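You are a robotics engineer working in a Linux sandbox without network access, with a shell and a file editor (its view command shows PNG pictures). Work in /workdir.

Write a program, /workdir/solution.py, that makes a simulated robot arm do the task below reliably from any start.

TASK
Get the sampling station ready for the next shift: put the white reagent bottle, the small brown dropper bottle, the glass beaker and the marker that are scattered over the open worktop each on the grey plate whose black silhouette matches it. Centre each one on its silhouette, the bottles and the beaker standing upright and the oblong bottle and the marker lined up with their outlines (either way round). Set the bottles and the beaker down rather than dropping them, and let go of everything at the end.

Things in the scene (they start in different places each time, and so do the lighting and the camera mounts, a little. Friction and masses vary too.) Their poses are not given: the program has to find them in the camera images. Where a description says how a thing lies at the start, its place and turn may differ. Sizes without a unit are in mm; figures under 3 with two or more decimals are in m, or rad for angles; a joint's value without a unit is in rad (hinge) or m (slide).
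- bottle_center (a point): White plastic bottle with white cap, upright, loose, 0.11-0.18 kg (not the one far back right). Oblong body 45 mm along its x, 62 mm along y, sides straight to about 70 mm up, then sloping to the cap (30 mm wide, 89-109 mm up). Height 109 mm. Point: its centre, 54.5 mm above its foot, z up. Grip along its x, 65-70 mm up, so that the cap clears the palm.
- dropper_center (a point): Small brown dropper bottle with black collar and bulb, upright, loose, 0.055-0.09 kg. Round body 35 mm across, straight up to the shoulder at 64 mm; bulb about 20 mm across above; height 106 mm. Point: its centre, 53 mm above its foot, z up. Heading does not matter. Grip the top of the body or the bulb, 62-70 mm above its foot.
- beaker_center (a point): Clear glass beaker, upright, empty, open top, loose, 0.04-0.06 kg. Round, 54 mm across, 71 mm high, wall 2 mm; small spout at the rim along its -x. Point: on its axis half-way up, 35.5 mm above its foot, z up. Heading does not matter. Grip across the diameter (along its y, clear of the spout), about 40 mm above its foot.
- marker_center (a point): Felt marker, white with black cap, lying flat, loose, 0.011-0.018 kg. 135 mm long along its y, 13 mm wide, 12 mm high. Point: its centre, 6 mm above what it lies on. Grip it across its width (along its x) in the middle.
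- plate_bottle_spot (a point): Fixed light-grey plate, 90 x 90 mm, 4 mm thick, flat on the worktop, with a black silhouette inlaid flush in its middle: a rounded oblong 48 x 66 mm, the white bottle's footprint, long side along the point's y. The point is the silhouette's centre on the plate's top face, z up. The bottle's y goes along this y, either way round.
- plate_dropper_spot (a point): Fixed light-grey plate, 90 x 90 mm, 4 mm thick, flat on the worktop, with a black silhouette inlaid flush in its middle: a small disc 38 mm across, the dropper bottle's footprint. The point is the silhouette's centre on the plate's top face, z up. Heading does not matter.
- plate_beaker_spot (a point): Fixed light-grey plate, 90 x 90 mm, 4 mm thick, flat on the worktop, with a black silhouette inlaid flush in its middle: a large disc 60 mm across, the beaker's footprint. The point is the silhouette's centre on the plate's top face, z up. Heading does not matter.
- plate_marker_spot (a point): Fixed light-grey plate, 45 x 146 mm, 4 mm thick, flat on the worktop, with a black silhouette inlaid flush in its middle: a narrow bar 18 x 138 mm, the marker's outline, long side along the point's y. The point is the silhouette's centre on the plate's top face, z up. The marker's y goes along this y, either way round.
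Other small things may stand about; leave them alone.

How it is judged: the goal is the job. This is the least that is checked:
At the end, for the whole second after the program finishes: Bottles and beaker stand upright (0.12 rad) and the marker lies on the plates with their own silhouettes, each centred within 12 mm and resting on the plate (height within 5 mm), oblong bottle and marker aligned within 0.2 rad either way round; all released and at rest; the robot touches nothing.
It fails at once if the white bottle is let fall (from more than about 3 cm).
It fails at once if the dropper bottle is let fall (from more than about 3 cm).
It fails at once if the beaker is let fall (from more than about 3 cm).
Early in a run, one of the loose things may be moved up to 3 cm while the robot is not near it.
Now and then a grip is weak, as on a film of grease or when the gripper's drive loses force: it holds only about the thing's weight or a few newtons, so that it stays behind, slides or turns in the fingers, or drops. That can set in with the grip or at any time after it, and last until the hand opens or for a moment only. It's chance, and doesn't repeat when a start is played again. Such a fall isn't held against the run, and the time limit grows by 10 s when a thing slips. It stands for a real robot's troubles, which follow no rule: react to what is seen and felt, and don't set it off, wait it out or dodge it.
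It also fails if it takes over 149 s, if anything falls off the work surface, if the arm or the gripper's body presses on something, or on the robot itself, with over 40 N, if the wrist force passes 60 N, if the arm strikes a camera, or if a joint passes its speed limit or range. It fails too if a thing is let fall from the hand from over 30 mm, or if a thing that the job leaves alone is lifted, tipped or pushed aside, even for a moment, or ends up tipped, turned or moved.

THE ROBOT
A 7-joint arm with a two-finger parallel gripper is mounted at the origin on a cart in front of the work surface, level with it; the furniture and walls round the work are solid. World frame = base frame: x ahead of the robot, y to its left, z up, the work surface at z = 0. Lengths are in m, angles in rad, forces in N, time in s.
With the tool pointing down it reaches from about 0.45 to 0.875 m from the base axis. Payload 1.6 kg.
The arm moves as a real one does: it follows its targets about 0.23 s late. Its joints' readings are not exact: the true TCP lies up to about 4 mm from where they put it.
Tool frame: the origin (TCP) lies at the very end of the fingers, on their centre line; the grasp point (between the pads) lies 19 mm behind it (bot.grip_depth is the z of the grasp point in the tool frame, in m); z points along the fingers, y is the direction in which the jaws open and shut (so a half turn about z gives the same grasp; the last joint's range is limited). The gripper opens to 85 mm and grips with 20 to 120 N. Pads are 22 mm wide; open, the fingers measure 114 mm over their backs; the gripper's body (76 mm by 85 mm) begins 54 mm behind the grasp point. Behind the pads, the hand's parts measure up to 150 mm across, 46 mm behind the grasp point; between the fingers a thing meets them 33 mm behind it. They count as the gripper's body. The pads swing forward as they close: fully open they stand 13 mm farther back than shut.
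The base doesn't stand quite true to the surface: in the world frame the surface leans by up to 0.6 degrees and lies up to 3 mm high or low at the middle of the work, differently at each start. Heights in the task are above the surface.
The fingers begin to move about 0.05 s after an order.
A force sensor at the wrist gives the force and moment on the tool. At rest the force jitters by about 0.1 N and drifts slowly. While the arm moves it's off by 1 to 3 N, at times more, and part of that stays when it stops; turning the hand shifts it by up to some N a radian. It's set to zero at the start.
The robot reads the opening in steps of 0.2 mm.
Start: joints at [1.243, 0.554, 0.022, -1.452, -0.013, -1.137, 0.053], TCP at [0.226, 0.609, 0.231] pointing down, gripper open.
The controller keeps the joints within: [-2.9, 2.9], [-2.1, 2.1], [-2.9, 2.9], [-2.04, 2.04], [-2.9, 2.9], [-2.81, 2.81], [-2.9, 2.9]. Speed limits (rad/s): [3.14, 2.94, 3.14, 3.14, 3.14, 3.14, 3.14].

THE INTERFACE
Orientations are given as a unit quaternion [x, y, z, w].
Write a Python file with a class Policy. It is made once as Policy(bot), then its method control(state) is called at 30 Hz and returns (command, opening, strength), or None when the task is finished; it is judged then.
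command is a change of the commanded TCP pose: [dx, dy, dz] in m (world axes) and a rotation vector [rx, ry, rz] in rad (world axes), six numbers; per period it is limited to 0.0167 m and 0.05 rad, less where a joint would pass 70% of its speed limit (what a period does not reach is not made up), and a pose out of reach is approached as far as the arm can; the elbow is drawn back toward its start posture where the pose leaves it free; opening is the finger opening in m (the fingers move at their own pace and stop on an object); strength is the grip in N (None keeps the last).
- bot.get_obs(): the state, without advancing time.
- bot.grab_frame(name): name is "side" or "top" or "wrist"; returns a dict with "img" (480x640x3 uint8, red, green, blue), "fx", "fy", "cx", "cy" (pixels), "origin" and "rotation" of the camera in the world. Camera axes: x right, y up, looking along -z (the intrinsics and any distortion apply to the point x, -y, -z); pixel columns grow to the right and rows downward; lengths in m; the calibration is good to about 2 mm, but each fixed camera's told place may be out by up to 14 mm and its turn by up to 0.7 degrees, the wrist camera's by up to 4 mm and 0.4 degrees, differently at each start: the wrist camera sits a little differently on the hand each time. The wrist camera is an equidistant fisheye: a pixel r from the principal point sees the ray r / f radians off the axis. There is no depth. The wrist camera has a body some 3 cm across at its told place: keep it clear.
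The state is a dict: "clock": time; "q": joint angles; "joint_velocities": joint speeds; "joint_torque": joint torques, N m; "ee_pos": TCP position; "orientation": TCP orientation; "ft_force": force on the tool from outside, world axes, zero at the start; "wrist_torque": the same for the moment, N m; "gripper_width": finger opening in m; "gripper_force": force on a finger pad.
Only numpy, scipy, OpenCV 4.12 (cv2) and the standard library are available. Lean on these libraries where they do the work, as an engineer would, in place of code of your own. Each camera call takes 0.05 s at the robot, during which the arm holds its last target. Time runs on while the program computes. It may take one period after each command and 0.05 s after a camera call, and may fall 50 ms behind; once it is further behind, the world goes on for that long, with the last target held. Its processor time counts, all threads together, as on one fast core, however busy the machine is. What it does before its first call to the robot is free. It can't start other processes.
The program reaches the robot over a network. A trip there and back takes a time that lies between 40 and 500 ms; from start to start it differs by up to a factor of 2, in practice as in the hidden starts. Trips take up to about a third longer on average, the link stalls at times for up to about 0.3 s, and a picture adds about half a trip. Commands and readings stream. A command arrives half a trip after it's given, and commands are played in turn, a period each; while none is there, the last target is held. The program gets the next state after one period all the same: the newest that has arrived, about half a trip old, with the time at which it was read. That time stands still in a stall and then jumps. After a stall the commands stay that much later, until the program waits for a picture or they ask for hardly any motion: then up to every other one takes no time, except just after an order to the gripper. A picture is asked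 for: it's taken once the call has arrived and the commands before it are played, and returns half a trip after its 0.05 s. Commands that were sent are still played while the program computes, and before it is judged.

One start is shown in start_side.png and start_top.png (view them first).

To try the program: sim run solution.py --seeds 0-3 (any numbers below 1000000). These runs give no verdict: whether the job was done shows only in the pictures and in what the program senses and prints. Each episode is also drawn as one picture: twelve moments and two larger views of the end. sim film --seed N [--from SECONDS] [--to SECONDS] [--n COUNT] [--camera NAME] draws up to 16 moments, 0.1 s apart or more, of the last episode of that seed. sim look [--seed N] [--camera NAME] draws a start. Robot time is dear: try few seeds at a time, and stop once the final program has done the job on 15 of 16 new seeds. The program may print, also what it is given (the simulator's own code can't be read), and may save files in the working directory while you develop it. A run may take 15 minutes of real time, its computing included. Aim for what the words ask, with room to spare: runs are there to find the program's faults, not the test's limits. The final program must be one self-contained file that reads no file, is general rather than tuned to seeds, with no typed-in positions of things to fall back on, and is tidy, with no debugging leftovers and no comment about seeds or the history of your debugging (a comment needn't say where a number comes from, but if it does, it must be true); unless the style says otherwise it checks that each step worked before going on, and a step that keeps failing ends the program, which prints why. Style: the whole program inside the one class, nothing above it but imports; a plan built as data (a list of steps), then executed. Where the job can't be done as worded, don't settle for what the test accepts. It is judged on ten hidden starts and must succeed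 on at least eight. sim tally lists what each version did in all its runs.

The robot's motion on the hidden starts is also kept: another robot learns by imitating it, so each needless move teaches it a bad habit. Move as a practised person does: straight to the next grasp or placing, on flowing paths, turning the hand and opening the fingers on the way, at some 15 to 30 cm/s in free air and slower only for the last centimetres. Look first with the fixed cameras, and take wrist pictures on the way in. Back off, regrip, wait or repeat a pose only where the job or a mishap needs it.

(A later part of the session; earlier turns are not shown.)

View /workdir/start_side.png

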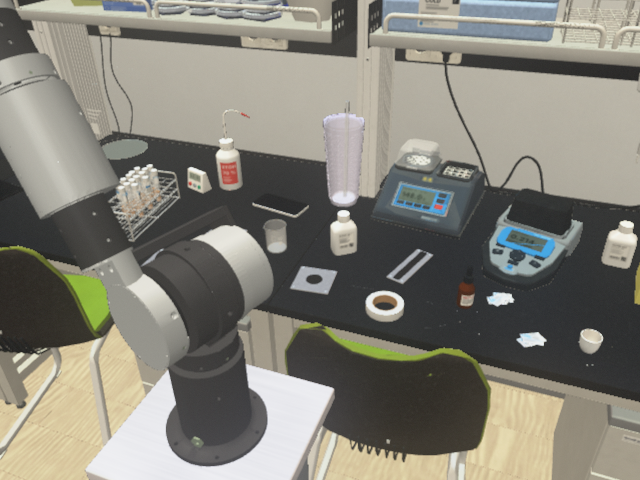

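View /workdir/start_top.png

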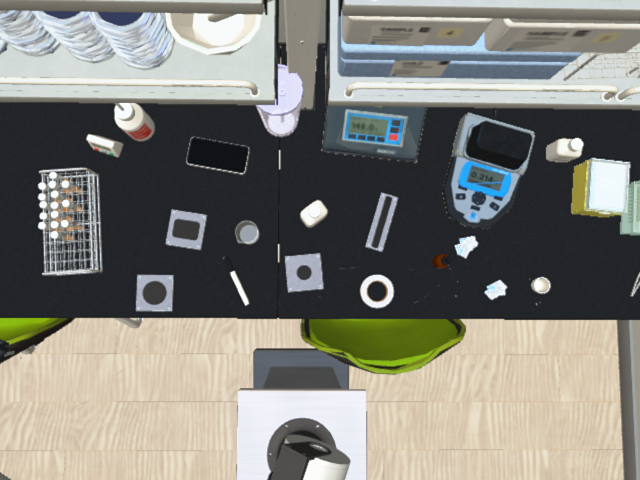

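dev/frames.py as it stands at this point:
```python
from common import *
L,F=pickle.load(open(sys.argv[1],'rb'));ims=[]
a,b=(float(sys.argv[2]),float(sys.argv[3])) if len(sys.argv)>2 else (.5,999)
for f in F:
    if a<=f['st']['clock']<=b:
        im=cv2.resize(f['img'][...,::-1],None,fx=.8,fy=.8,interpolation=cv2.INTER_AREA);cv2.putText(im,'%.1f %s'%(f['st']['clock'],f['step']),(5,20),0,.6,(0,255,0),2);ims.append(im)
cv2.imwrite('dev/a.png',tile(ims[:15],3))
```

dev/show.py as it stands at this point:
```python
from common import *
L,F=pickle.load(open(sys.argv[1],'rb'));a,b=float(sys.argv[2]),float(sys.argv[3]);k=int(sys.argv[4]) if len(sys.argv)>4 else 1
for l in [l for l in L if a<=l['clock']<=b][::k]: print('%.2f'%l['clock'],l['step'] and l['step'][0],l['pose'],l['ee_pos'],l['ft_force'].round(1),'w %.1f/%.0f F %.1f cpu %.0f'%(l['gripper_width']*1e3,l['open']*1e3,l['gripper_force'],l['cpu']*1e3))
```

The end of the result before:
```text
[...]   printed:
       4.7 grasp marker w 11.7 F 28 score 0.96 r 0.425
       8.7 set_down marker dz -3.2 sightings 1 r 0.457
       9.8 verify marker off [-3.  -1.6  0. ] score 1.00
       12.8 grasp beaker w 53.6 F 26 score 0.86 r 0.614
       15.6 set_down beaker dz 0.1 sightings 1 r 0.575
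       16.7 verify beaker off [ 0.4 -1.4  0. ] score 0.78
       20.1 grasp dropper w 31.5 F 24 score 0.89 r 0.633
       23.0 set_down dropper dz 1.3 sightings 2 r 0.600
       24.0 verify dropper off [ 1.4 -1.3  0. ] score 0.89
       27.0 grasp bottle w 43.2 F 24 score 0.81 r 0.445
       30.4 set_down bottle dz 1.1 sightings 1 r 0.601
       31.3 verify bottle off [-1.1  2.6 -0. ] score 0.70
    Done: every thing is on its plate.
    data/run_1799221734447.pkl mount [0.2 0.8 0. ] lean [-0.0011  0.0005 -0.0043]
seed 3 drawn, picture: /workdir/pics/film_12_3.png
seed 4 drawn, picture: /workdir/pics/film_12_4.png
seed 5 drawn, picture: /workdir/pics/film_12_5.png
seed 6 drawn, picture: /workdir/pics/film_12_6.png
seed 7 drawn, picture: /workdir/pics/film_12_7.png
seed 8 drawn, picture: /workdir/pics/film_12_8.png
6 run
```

```bash
cd /workdir; python3 dev/frames.py data/run_1799221678422.pkl 17.5 36; python3 dev/show.py data/run_1799221678422.pkl 19.5 23 3; echo; python3 dev/show.py data/run_1799221685053.pkl 21 29 3
```

View /workdir/dev/a.png

```text
19.50 grasp [ 0.5813  0.1833  0.0516  1.8698 -0.    ] [0.5817 0.1833 0.0543] [ 0.3 -0.   0.2] w 85.1/0 F 0.0 cpu 1
19.61 grasp [ 0.5813  0.1833  0.0516  1.8698 -0.    ] [0.5817 0.1833 0.0536] [0.3 0.3 0.2] w 78.4/0 F 0.0 cpu 0
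19.72 grasp [ 0.5813  0.1833  0.0516  1.8698 -0.    ] [0.5813 0.1832 0.0529] [0.1 0.1 0.2] w 63.5/0 F 0.0 cpu 0
19.82 grasp [ 0.5813  0.1833  0.0516  1.8698 -0.    ] [0.581  0.1831 0.0523] [2.3 0.6 2.1] w 48.6/0 F 1.7 cpu 0
19.92 carry [ 0.5813  0.1833  0.0516  1.8698 -0.    ] [0.5815 0.1832 0.0525] [ 0.4 -0.1  3.1] w 42.9/0 F 26.1 cpu 2
20.02 carry [ 0.5813  0.1833  0.0541  1.8698 -0.    ] [0.5815 0.1832 0.0524] [-1.2 -0.1  6.1] w 42.9/0 F 26.3 cpu 0
20.11 carry [ 0.5813  0.1833  0.0641  1.8691 -0.    ] [0.5815 0.1832 0.0525] [-1.2 -0.1  5.8] w 42.9/0 F 26.3 cpu 0
20.22 carry [ 0.5802  0.1838  0.0813  1.8591 -0.    ] [0.5814 0.1832 0.0525] [ 0.5  0.3 -1.1] w 42.9/0 F 25.6 cpu 1
20.30 carry [ 0.5765  0.1856  0.0967  1.8228 -0.    ] [0.5805 0.1831 0.0532] [ 0.3 -0.3 -1.7] w 42.9/0 F 25.6 cpu 0
20.41 carry [ 0.5689  0.1893  0.1038  1.7498 -0.    ] [0.5798 0.183  0.0605] [ 0.9 -0.2 -2. ] w 42.9/0 F 25.6 cpu 0
20.52 carry [ 0.5581  0.1945  0.1049  1.6458 -0.    ] [0.5797 0.1837 0.0761] [ 0.5 -0.1 -1.1] w 42.9/0 F 25.6 cpu 0
20.62 carry [ 0.5458  0.2005  0.1049  1.527  -0.    ] [0.5774 0.1856 0.0909] [ 0.5 -0.4 -0.5] w 42.9/0 F 25.6 cpu 0
20.71 carry [ 0.5333  0.2065  0.1049  1.406  -0.    ] [0.5733 0.1889 0.1003] [ 0.4 -0.8 -0.2] w 42.9/0 F 25.6 cpu 0
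20.81 carry [ 0.5207  0.2126  0.1049  1.285  -0.    ] [0.5639 0.1933 0.1047] [ 0.  -1.1 -0.6] w 42.9/0 F 25.6 cpu 0
20.92 carry [ 0.5083  0.2186  0.1049  1.1647 -0.    ] [0.5512 0.199  0.1062] [-0.5 -0.7 -1.9] w 42.9/0 F 25.6 cpu 0
21.19 carry [ 0.4968  0.2242  0.1049  1.0538 -0.    ] [0.5179 0.2154 0.107 ] [-0.3  0.8 -1.7] w 42.9/0 F 25.6 cpu 20
21.28 set_down [ 0.488   0.2285  0.1049  0.9691 -0.001 ] [0.5108 0.219  0.1073] [-0.2  0.7 -1.2] w 42.9/0 F 25.6 cpu 0
21.39 set_down [ 0.4832  0.2311  0.1049  0.9211 -0.0141] [0.5059 0.2216 0.1072] [ 0.5 -0.  -1.1] w 42.9/0 F 25.6 cpu 0
21.48 set_down [ 0.4821  0.2325  0.1049  0.9045 -0.0518] [0.4998 0.2242 0.107 ] [-0.2  0.3 -0.8] w 42.9/0 F 25.6 cpu 0
21.59 set_down [ 0.4828  0.2335  0.1035  0.9028 -0.1071] [0.4922 0.2279 0.1069] [-0.6  0.3 -0.7] w 42.9/0 F 25.6 cpu 1
21.69 set_down [ 0.4837  0.2344  0.0973  0.9034 -0.1653] [0.4873 0.2311 0.1066] [ 0.   0.1 -1. ] w 42.9/0 F 25.6 cpu 0
21.79 set_down [ 0.4845  0.2352  0.0848  0.9039 -0.2166] [0.4848 0.2329 0.106 ] [-0.   0.2 -0.9] w 42.9/0 F 25.6 cpu 0
21.89 set_down [ 0.485   0.2357  0.0711  0.9041 -0.2459] [0.484  0.2347 0.1045] [-0.2  0.3 -0.9] w 42.9/0 F 25.6 cpu 0
21.99 set_down [ 0.4851  0.2358  0.0627  0.9042 -0.253 ] [0.4843 0.2365 0.0994] [-0.   0.4 -0.1] w 42.9/0 F 25.6 cpu 0
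22.09 set_down [ 0.4851  0.2358  0.0601  0.9042 -0.2531] [0.4848 0.2376 0.0903] [-0.   0.2 -1.1] w 42.9/0 F 25.6 cpu 0
22.18 set_down [ 0.4851  0.2358  0.06    0.9042 -0.2531] [0.4853 0.2378 0.0809] [ 0.4  0.8 -1.7] w 42.9/0 F 25.6 cpu 0
22.29 set_down [ 0.4851  0.2358  0.06    0.9042 -0.2531] [0.4856 0.237  0.0713] [ 0.3 -0.4 -2.2] w 42.9/0 F 25.6 cpu 0
22.39 set_down [ 0.4851  0.2358  0.06    0.9042 -0.2531] [0.4857 0.2367 0.066 ] [ 0.8  0.2 -1.4] w 42.9/0 F 25.6 cpu 0
22.49 set_down [ 0.4851  0.2358  0.0591  0.9042 -0.2531] [0.4856 0.2365 0.0632] [-0.   0.3 -1.3] w 42.9/0 F 25.6 cpu 0
22.57 set_down [ 0.4851  0.2358  0.0582  0.9042 -0.2531] [0.4855 0.2364 0.0622] [ 0.1  0.  -1.5] w 42.9/0 F 25.6 cpu 0
22.69 set_down [ 0.4851  0.2358  0.0573  0.9042 -0.2531] [0.4855 0.2363 0.0613] [-0.   0.3  0.3] w 42.9/0 F 25.8 cpu 0
22.78 release [ 0.4851  0.2358  0.0611  0.9042 -0.2531] [0.4859 0.2366 0.0609] [-1.3  1.5 10.6] w 42.9/85 F 26.7 cpu 0
22.89 release [ 0.4851  0.2358  0.0611  0.9042 -0.2531] [0.4861 0.2365 0.0604] [ 0.  -0.8 -0.2] w 46.6/85 F 0.0 cpu 0
22.99 verify [ 0.4851  0.2358  0.0623  0.9042 -0.2531] [0.4857 0.2364 0.06  ] [0.3 0.5 0.2] w 61.0/85 F 0.0 cpu 0

21.01 grasp [ 0.4434 -0.1247  0.0234  1.2276  0.    ] [ 0.4441 -0.1243  0.0254] [ 0.2 -0.4  0.2] w 65.7/0 F 0.0 cpu 0
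21.10 grasp [ 0.4434 -0.1247  0.0234  1.2276  0.    ] [ 0.4441 -0.1243  0.0251] [-2.5  1.1 20.5] w 53.8/0 F 23.0 cpu 0
21.21 carry [ 0.4434 -0.1247  0.0238  1.2276  0.    ] [ 0.4441 -0.1243  0.0251] [-1.1  0.6 20.7] w 53.8/0 F 23.3 cpu 1
21.31 carry [ 0.4434 -0.1247  0.0287  1.2276  0.    ] [ 0.444  -0.1242  0.0249] [-0.1 -0.2  1.4] w 53.6/0 F 25.8 cpu 0
21.41 recover [ 0.4434 -0.1247  0.0404  1.2276  0.    ] [ 0.4439 -0.1242  0.0248] [ 0.5 -0.2 -0.1] w 54.3/0 F 2.8 cpu 0
21.51 recover [ 0.4434 -0.1247  0.043   1.2276  0.    ] [ 0.4435 -0.1239  0.025 ] [ 0.4 -0.4 -0.7] w 54.6/0 F 1.5 cpu 0
21.75 put_back [ 0.4435 -0.1247  0.0429  1.2276  0.    ] [ 0.4435 -0.1246  0.0397] [ 0.3 -0.7  0.5] w 54.3/0 F 1.4 cpu 0
21.86 put_back [ 0.4437 -0.1245  0.0418  1.2276  0.    ] [ 0.4439 -0.1242  0.0427] [ 0.5 -0.2 -0. ] w 54.3/0 F 1.5 cpu 0
21.95 put_back [ 0.444  -0.1244  0.0397  1.2276  0.    ] [ 0.4437 -0.1241  0.0432] [ 0.4 -0.3 -0.4] w 54.3/0 F 1.5 cpu 0
22.05 put_back [ 0.4441 -0.1243  0.0378  1.2276  0.    ] [ 0.4437 -0.124   0.0432] [ 0.4 -0.1 -0.2] w 54.3/0 F 1.5 cpu 0
22.15 put_back [ 0.4441 -0.1243  0.0371  1.2276  0.    ] [ 0.4437 -0.1241  0.0429] [0.3 0.2 0.3] w 54.3/0 F 1.5 cpu 0
22.25 put_back [ 0.4441 -0.1243  0.0365  1.2276  0.    ] [ 0.4439 -0.1244  0.0415] [ 0.3 -0.   0.3] w 54.3/0 F 1.5 cpu 0
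22.36 put_back [ 0.4441 -0.1243  0.0356  1.2276  0.    ] [ 0.4443 -0.1237  0.0396] [0.1 0.1 0.4] w 54.3/0 F 1.5 cpu 0
22.45 put_back [ 0.4441 -0.1243  0.0347  1.2276  0.    ] [ 0.4445 -0.1235  0.0385] [ 0.  -0.1  0.3] w 54.3/0 F 1.5 cpu 0
22.56 put_back [ 0.4441 -0.1243  0.0338  1.2276  0.    ] [ 0.4448 -0.1237  0.0377] [ 0.1 -0.5  0.2] w 54.3/0 F 1.6 cpu 1
22.66 put_back [ 0.4441 -0.1243  0.0329  1.2276  0.    ] [ 0.445  -0.1239  0.0368] [-0.  -0.   0.3] w 54.3/0 F 1.6 cpu 0
22.76 put_back [ 0.4441 -0.1243  0.032   1.2276  0.    ] [ 0.445  -0.1239  0.0359] [ 0.5 -0.2  0.3] w 54.3/0 F 1.6 cpu 0
22.85 put_back [ 0.4441 -0.1243  0.0311  1.2276  0.    ] [ 0.4448 -0.124   0.035 ] [ 0.2 -0.1  0.2] w 54.3/0 F 1.6 cpu 0
22.96 put_back [ 0.4441 -0.1243  0.0302  1.2276  0.    ] [ 0.4446 -0.1239  0.034 ] [ 0.1 -0.1  0.1] w 54.3/0 F 1.6 cpu 0
23.05 put_back [ 0.4441 -0.1243  0.0293  1.2276  0.    ] [ 0.4445 -0.1239  0.0331] [ 0.3 -0.3  0.1] w 54.3/0 F 1.6 cpu 0
23.15 put_back [ 0.4441 -0.1243  0.0284  1.2276  0.    ] [ 0.4444 -0.1239  0.0322] [ 0.1 -0.3 -0. ] w 54.3/0 F 1.6 cpu 0
23.26 put_back [ 0.4441 -0.1243  0.0275  1.2276  0.    ] [ 0.4444 -0.1239  0.0312] [ 0.  -0.2  0.3] w 54.3/0 F 1.6 cpu 0
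23.36 put_back [ 0.4441 -0.1243  0.0266  1.2276  0.    ] [ 0.4444 -0.1238  0.0303] [ 0.2 -0.3  0.4] w 54.3/0 F 1.5 cpu 0
23.46 put_back [ 0.4441 -0.1243  0.0257  1.2276  0.    ] [ 0.4444 -0.1238  0.0294] [ 0.2 -0.1  0.4] w 54.3/0 F 1.5 cpu 1
23.56 put_back [ 0.4441 -0.1243  0.0248  1.2276  0.    ] [ 0.4443 -0.1238  0.0285] [ 0.  -0.2  0.1] w 54.3/0 F 1.5 cpu 0
23.66 put_back [ 0.4441 -0.1243  0.0239  1.2276  0.    ] [ 0.4443 -0.1238  0.0276] [ 0.1 -0.3 -0.1] w 54.3/0 F 1.5 cpu 0
23.76 put_back [ 0.4441 -0.1243  0.023   1.2276  0.    ] [ 0.4443 -0.1238  0.0267] [ 0.1 -0.5  0.1] w 54.3/0 F 1.5 cpu 0
23.85 put_back [ 0.4441 -0.1243  0.0221  1.2276  0.    ] [ 0.4443 -0.1238  0.0259] [ 0.3 -0.6 -0.1] w 54.3/0 F 1.5 cpu 0
23.95 put_back [ 0.4441 -0.1243  0.0212  1.2276  0.    ] [ 0.4443 -0.1238  0.025 ] [-0.  -0.5  0.2] w 54.3/0 F 1.5 cpu 0
24.06 put_back [ 0.4441 -0.1243  0.0203  1.2276  0.    ] [ 0.4443 -0.1238  0.024 ] [ 0.2 -0.4  0. ] w 54.3/0 F 1.3 cpu 0
24.15 put_back [ 0.4441 -0.1243  0.0194  1.2276  0.    ] [ 0.4443 -0.1238  0.0232] [-0.  -0.8  0. ] w 54.3/0 F 0.9 cpu 0
24.26 put_back [ 0.4441 -0.1243  0.0185  1.2276  0.    ] [ 0.4443 -0.1238  0.0222] [ 0.1 -0.3  0.1] w 54.3/0 F 1.4 cpu 0
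24.35 put_back [ 0.4441 -0.1243  0.0176  1.2276  0.    ] [ 0.4443 -0.1238  0.0214] [-0.1 -0.3  0. ] w 54.3/0 F 1.5 cpu 0
24.46 put_back [ 0.4441 -0.1243  0.0167  1.2276  0.    ] [ 0.4443 -0.1238  0.0204] [ 0.1  0.  -0.1] w 54.1/0 F 1.5 cpu 0
24.56 release [ 0.4441 -0.1243  0.0201  1.2276  0.    ] [ 0.4443 -0.1238  0.0195] [-0.  -0.2 -0.2] w 54.1/85 F 1.5 cpu 0
24.66 release [ 0.4441 -0.1243  0.0201  1.2276  0.    ] [ 0.4443 -0.1238  0.0187] [ 0.  -0.2 -0.2] w 60.0/85 F 0.0 cpu 1
24.76 release [ 0.4442 -0.1241  0.0197  1.2276  0.    ] [ 0.4442 -0.1238  0.0187] [ 0.3 -0.4 -0.2] w 73.9/85 F 0.0 cpu 1
24.85 release [ 0.4444 -0.1235  0.0177  1.2276  0.    ] [ 0.4438 -0.1237  0.0191] [ 0.4 -0.5 -0.1] w 84.6/85 F 0.0 cpu 0
24.95 release [ 0.4446 -0.1229  0.0144  1.2276  0.    ] [ 0.4437 -0.124   0.0198] [ 0.3 -0.2 -0.1] w 85.1/85 F 0.0 cpu 0
25.06 release [ 0.4447 -0.1227  0.0118  1.2276 -0.    ] [ 0.4438 -0.1238  0.0199] [ 0.3 -0.1 -0.3] w 85.1/85 F 0.0 cpu 0
25.16 release [ 0.4447 -0.1227  0.0109  1.2276 -0.    ] [ 0.4443 -0.1237  0.0191] [ 0.5 -0.7  0.1] w 85.1/85 F 0.0 cpu 0
25.26 release [ 0.4447 -0.1227  0.0109  1.2276 -0.    ] [ 0.4447 -0.1233  0.0166] [ 0.3 -0.3  0. ] w 85.1/85 F 0.0 cpu 0
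25.35 grasp [ 0.4447 -0.1227  0.0109  1.2276 -0.    ] [ 0.4449 -0.1224  0.0141] [ 0.4  0.1 -0.3] w 85.1/0 F 0.0 cpu 0
25.46 grasp [ 0.4447 -0.1227  0.0109  1.2276 -0.    ] [ 0.4451 -0.1218  0.0126] [ 0.1 -0.1 -0.1] w 79.4/0 F 0.0 cpu 0
25.56 grasp [ 0.4447 -0.1227  0.0109  1.2276 -0.    ] [ 0.4453 -0.1216  0.0122] [ 0.2 -0.1  0.1] w 65.7/0 F 0.0 cpu 0
25.65 grasp [ 0.4447 -0.1227  0.0109  1.2276 -0.    ] [ 0.4454 -0.1218  0.0122] [-4.2  3.2 17.8] w 53.1/0 F 21.4 cpu 0
25.76 carry [ 0.4447 -0.1227  0.0113  1.2276 -0.    ] [ 0.4455 -0.1219  0.0122] [-0.1  2.  14. ] w 53.1/0 F 22.7 cpu 0
25.86 carry [ 0.4447 -0.1227  0.0162  1.2276 -0.    ] [ 0.4455 -0.1219  0.0122] [-0.1  2.  14.2] w 53.1/0 F 22.7 cpu 0
25.96 carry [ 0.4447 -0.1226  0.0302  1.2276  0.    ] [ 0.4455 -0.1219  0.0122] [-0.   2.1 14. ] w 53.1/0 F 22.7 cpu 0
26.06 carry [ 0.4451 -0.1207  0.0496  1.2276  0.0001] [ 0.4453 -0.1217  0.0126] [-0.1 -0.4 -0.4] w 53.1/0 F 24.7 cpu 0
26.16 carry [ 0.4464 -0.1141  0.0636  1.2276  0.0003] [ 0.4433 -0.1215  0.0173] [-1.1  0.1 -1.1] w 53.1/0 F 24.7 cpu 0
26.26 carry [ 0.4488 -0.1008  0.0684  1.2276  0.0009] [ 0.4437 -0.1218  0.0301] [-0.   0.  -0.9] w 53.1/0 F 24.7 cpu 0
26.35 carry [ 0.4516 -0.0817  0.0688  1.2276  0.0016] [ 0.4455 -0.12    0.0451] [ 0.2 -0.1 -0.3] w 53.1/0 F 24.7 cpu 0
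26.45 carry [ 0.4536 -0.0607  0.0688  1.2276  0.0024] [ 0.4476 -0.1136  0.0584] [ 0.7 -0.7 -1.5] w 53.1/0 F 24.7 cpu 28
26.72 carry [ 0.4546 -0.043   0.0688  1.2276  0.0031] [ 0.4527 -0.0773  0.0691] [ 0.1  0.1 -0.4] w 53.1/0 F 24.7 cpu 20
26.82 set_down [ 0.455  -0.0316  0.0682  1.2276  0.0035] [ 0.4535 -0.0696  0.0696] [-0.6 -1.2 -0.2] w 53.1/0 F 24.7 cpu 0
26.92 set_down [ 0.4553 -0.0264  0.0639  1.2276  0.0037] [ 0.4547 -0.0591  0.0702] [ 0.3  0.  -0.1] w 53.1/0 F 24.7 cpu 0
27.02 set_down [ 0.4555 -0.0251  0.0534  1.2276  0.0037] [ 0.4561 -0.0459  0.0705] [ 1.1  0.4 -0.8] w 53.1/0 F 24.7 cpu 1
27.12 set_down [ 0.4556 -0.025   0.0406  1.2276  0.0037] [ 0.4561 -0.035   0.069 ] [0.4 0.3 0. ] w 53.1/0 F 24.7 cpu 0
27.21 set_down [ 0.4556 -0.025   0.0321  1.2276  0.0037] [ 0.4563 -0.0303  0.0645] [-0.2  0.4  0.6] w 53.1/0 F 24.7 cpu 0
27.32 set_down [ 0.4556 -0.025   0.0294  1.2276  0.0037] [ 0.4562 -0.0268  0.0542] [ 0.2  0.6 -0. ] w 53.1/0 F 24.7 cpu 0
27.41 set_down [ 0.4556 -0.025   0.0293  1.2276  0.0037] [ 0.4557 -0.0249  0.0441] [ 0.3 -0.2 -1.1] w 53.1/0 F 24.7 cpu 0
27.51 set_down [ 0.4556 -0.025   0.0293  1.2276  0.0037] [ 0.4551 -0.0247  0.036 ] [ 0.2 -0.1 -0.5] w 53.1/0 F 24.7 cpu 0
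27.62 set_down [ 0.4556 -0.025   0.0284  1.2276  0.0037] [ 0.4553 -0.0249  0.0321] [ 0.  -0.6 -0.6] w 53.1/0 F 24.7 cpu 0
27.72 set_down [ 0.4556 -0.025   0.0275  1.2276  0.0037] [ 0.4557 -0.0248  0.0312] [-0.1 -0.3 -0.6] w 53.1/0 F 24.7 cpu 0
27.81 set_down [ 0.4556 -0.025   0.0266  1.2276  0.0037] [ 0.456  -0.0247  0.0308] [ 0.1 -0.3 -0.7] w 53.1/0 F 24.7 cpu 0
27.92 set_down [ 0.4556 -0.025   0.0257  1.2276  0.0037] [ 0.4561 -0.0246  0.0298] [ 0.2 -0.1 -0.7] w 53.1/0 F 24.7 cpu 0
28.01 set_down [ 0.4556 -0.025   0.0248  1.2276  0.0037] [ 0.456  -0.0245  0.0289] [ 0.2 -0.3 -0.2] w 53.1/0 F 24.7 cpu 0
28.12 set_down [ 0.4556 -0.025   0.0239  1.2276  0.0037] [ 0.4559 -0.0246  0.0277] [-0.  -0.2 -0.4] w 53.1/0 F 24.7 cpu 0
28.22 set_down [ 0.4556 -0.025   0.023   1.2276  0.0037] [ 0.4558 -0.0246  0.0268] [ 0.1 -0.2 -0.4] w 53.1/0 F 24.7 cpu 0
28.32 set_down [ 0.4556 -0.025   0.0221  1.2276  0.0037] [ 0.4558 -0.0246  0.0258] [ 0.4 -0.2 -0.7] w 53.1/0 F 24.7 cpu 1
28.42 set_down [ 0.4556 -0.025   0.0212  1.2276  0.0037] [ 0.4558 -0.0246  0.0249] [ 0.2 -0.2 -0.3] w 53.1/0 F 24.7 cpu 0
28.52 set_down [ 0.4556 -0.025   0.0203  1.2276  0.0037] [ 0.4558 -0.0246  0.024 ] [-0.  -0.2 -0.3] w 53.1/0 F 24.7 cpu 0
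28.62 release [ 0.4556 -0.025   0.0237  1.2276  0.0037] [ 0.4558 -0.0246  0.0231] [-0.2 -0.1 -0.2] w 53.1/85 F 24.7 cpu 0
28.72 release [ 0.4556 -0.025   0.0237  1.2276  0.0037] [ 0.4558 -0.0246  0.0223] [-0.  -0.2  0. ] w 58.8/85 F 0.0 cpu 0
28.80 verify [ 0.4556 -0.025   0.0249  1.2276  0.0036] [ 0.4558 -0.0246  0.0223] [ 0.  -0.2  0.2] w 70.7/85 F 0.0 cpu 0
28.90 verify [ 0.4556 -0.025   0.0326  1.2276  0.0029] [ 0.4553 -0.0246  0.0227] [-0.3 -0.2  0.2] w 83.8/85 F 0.0 cpu 0
```

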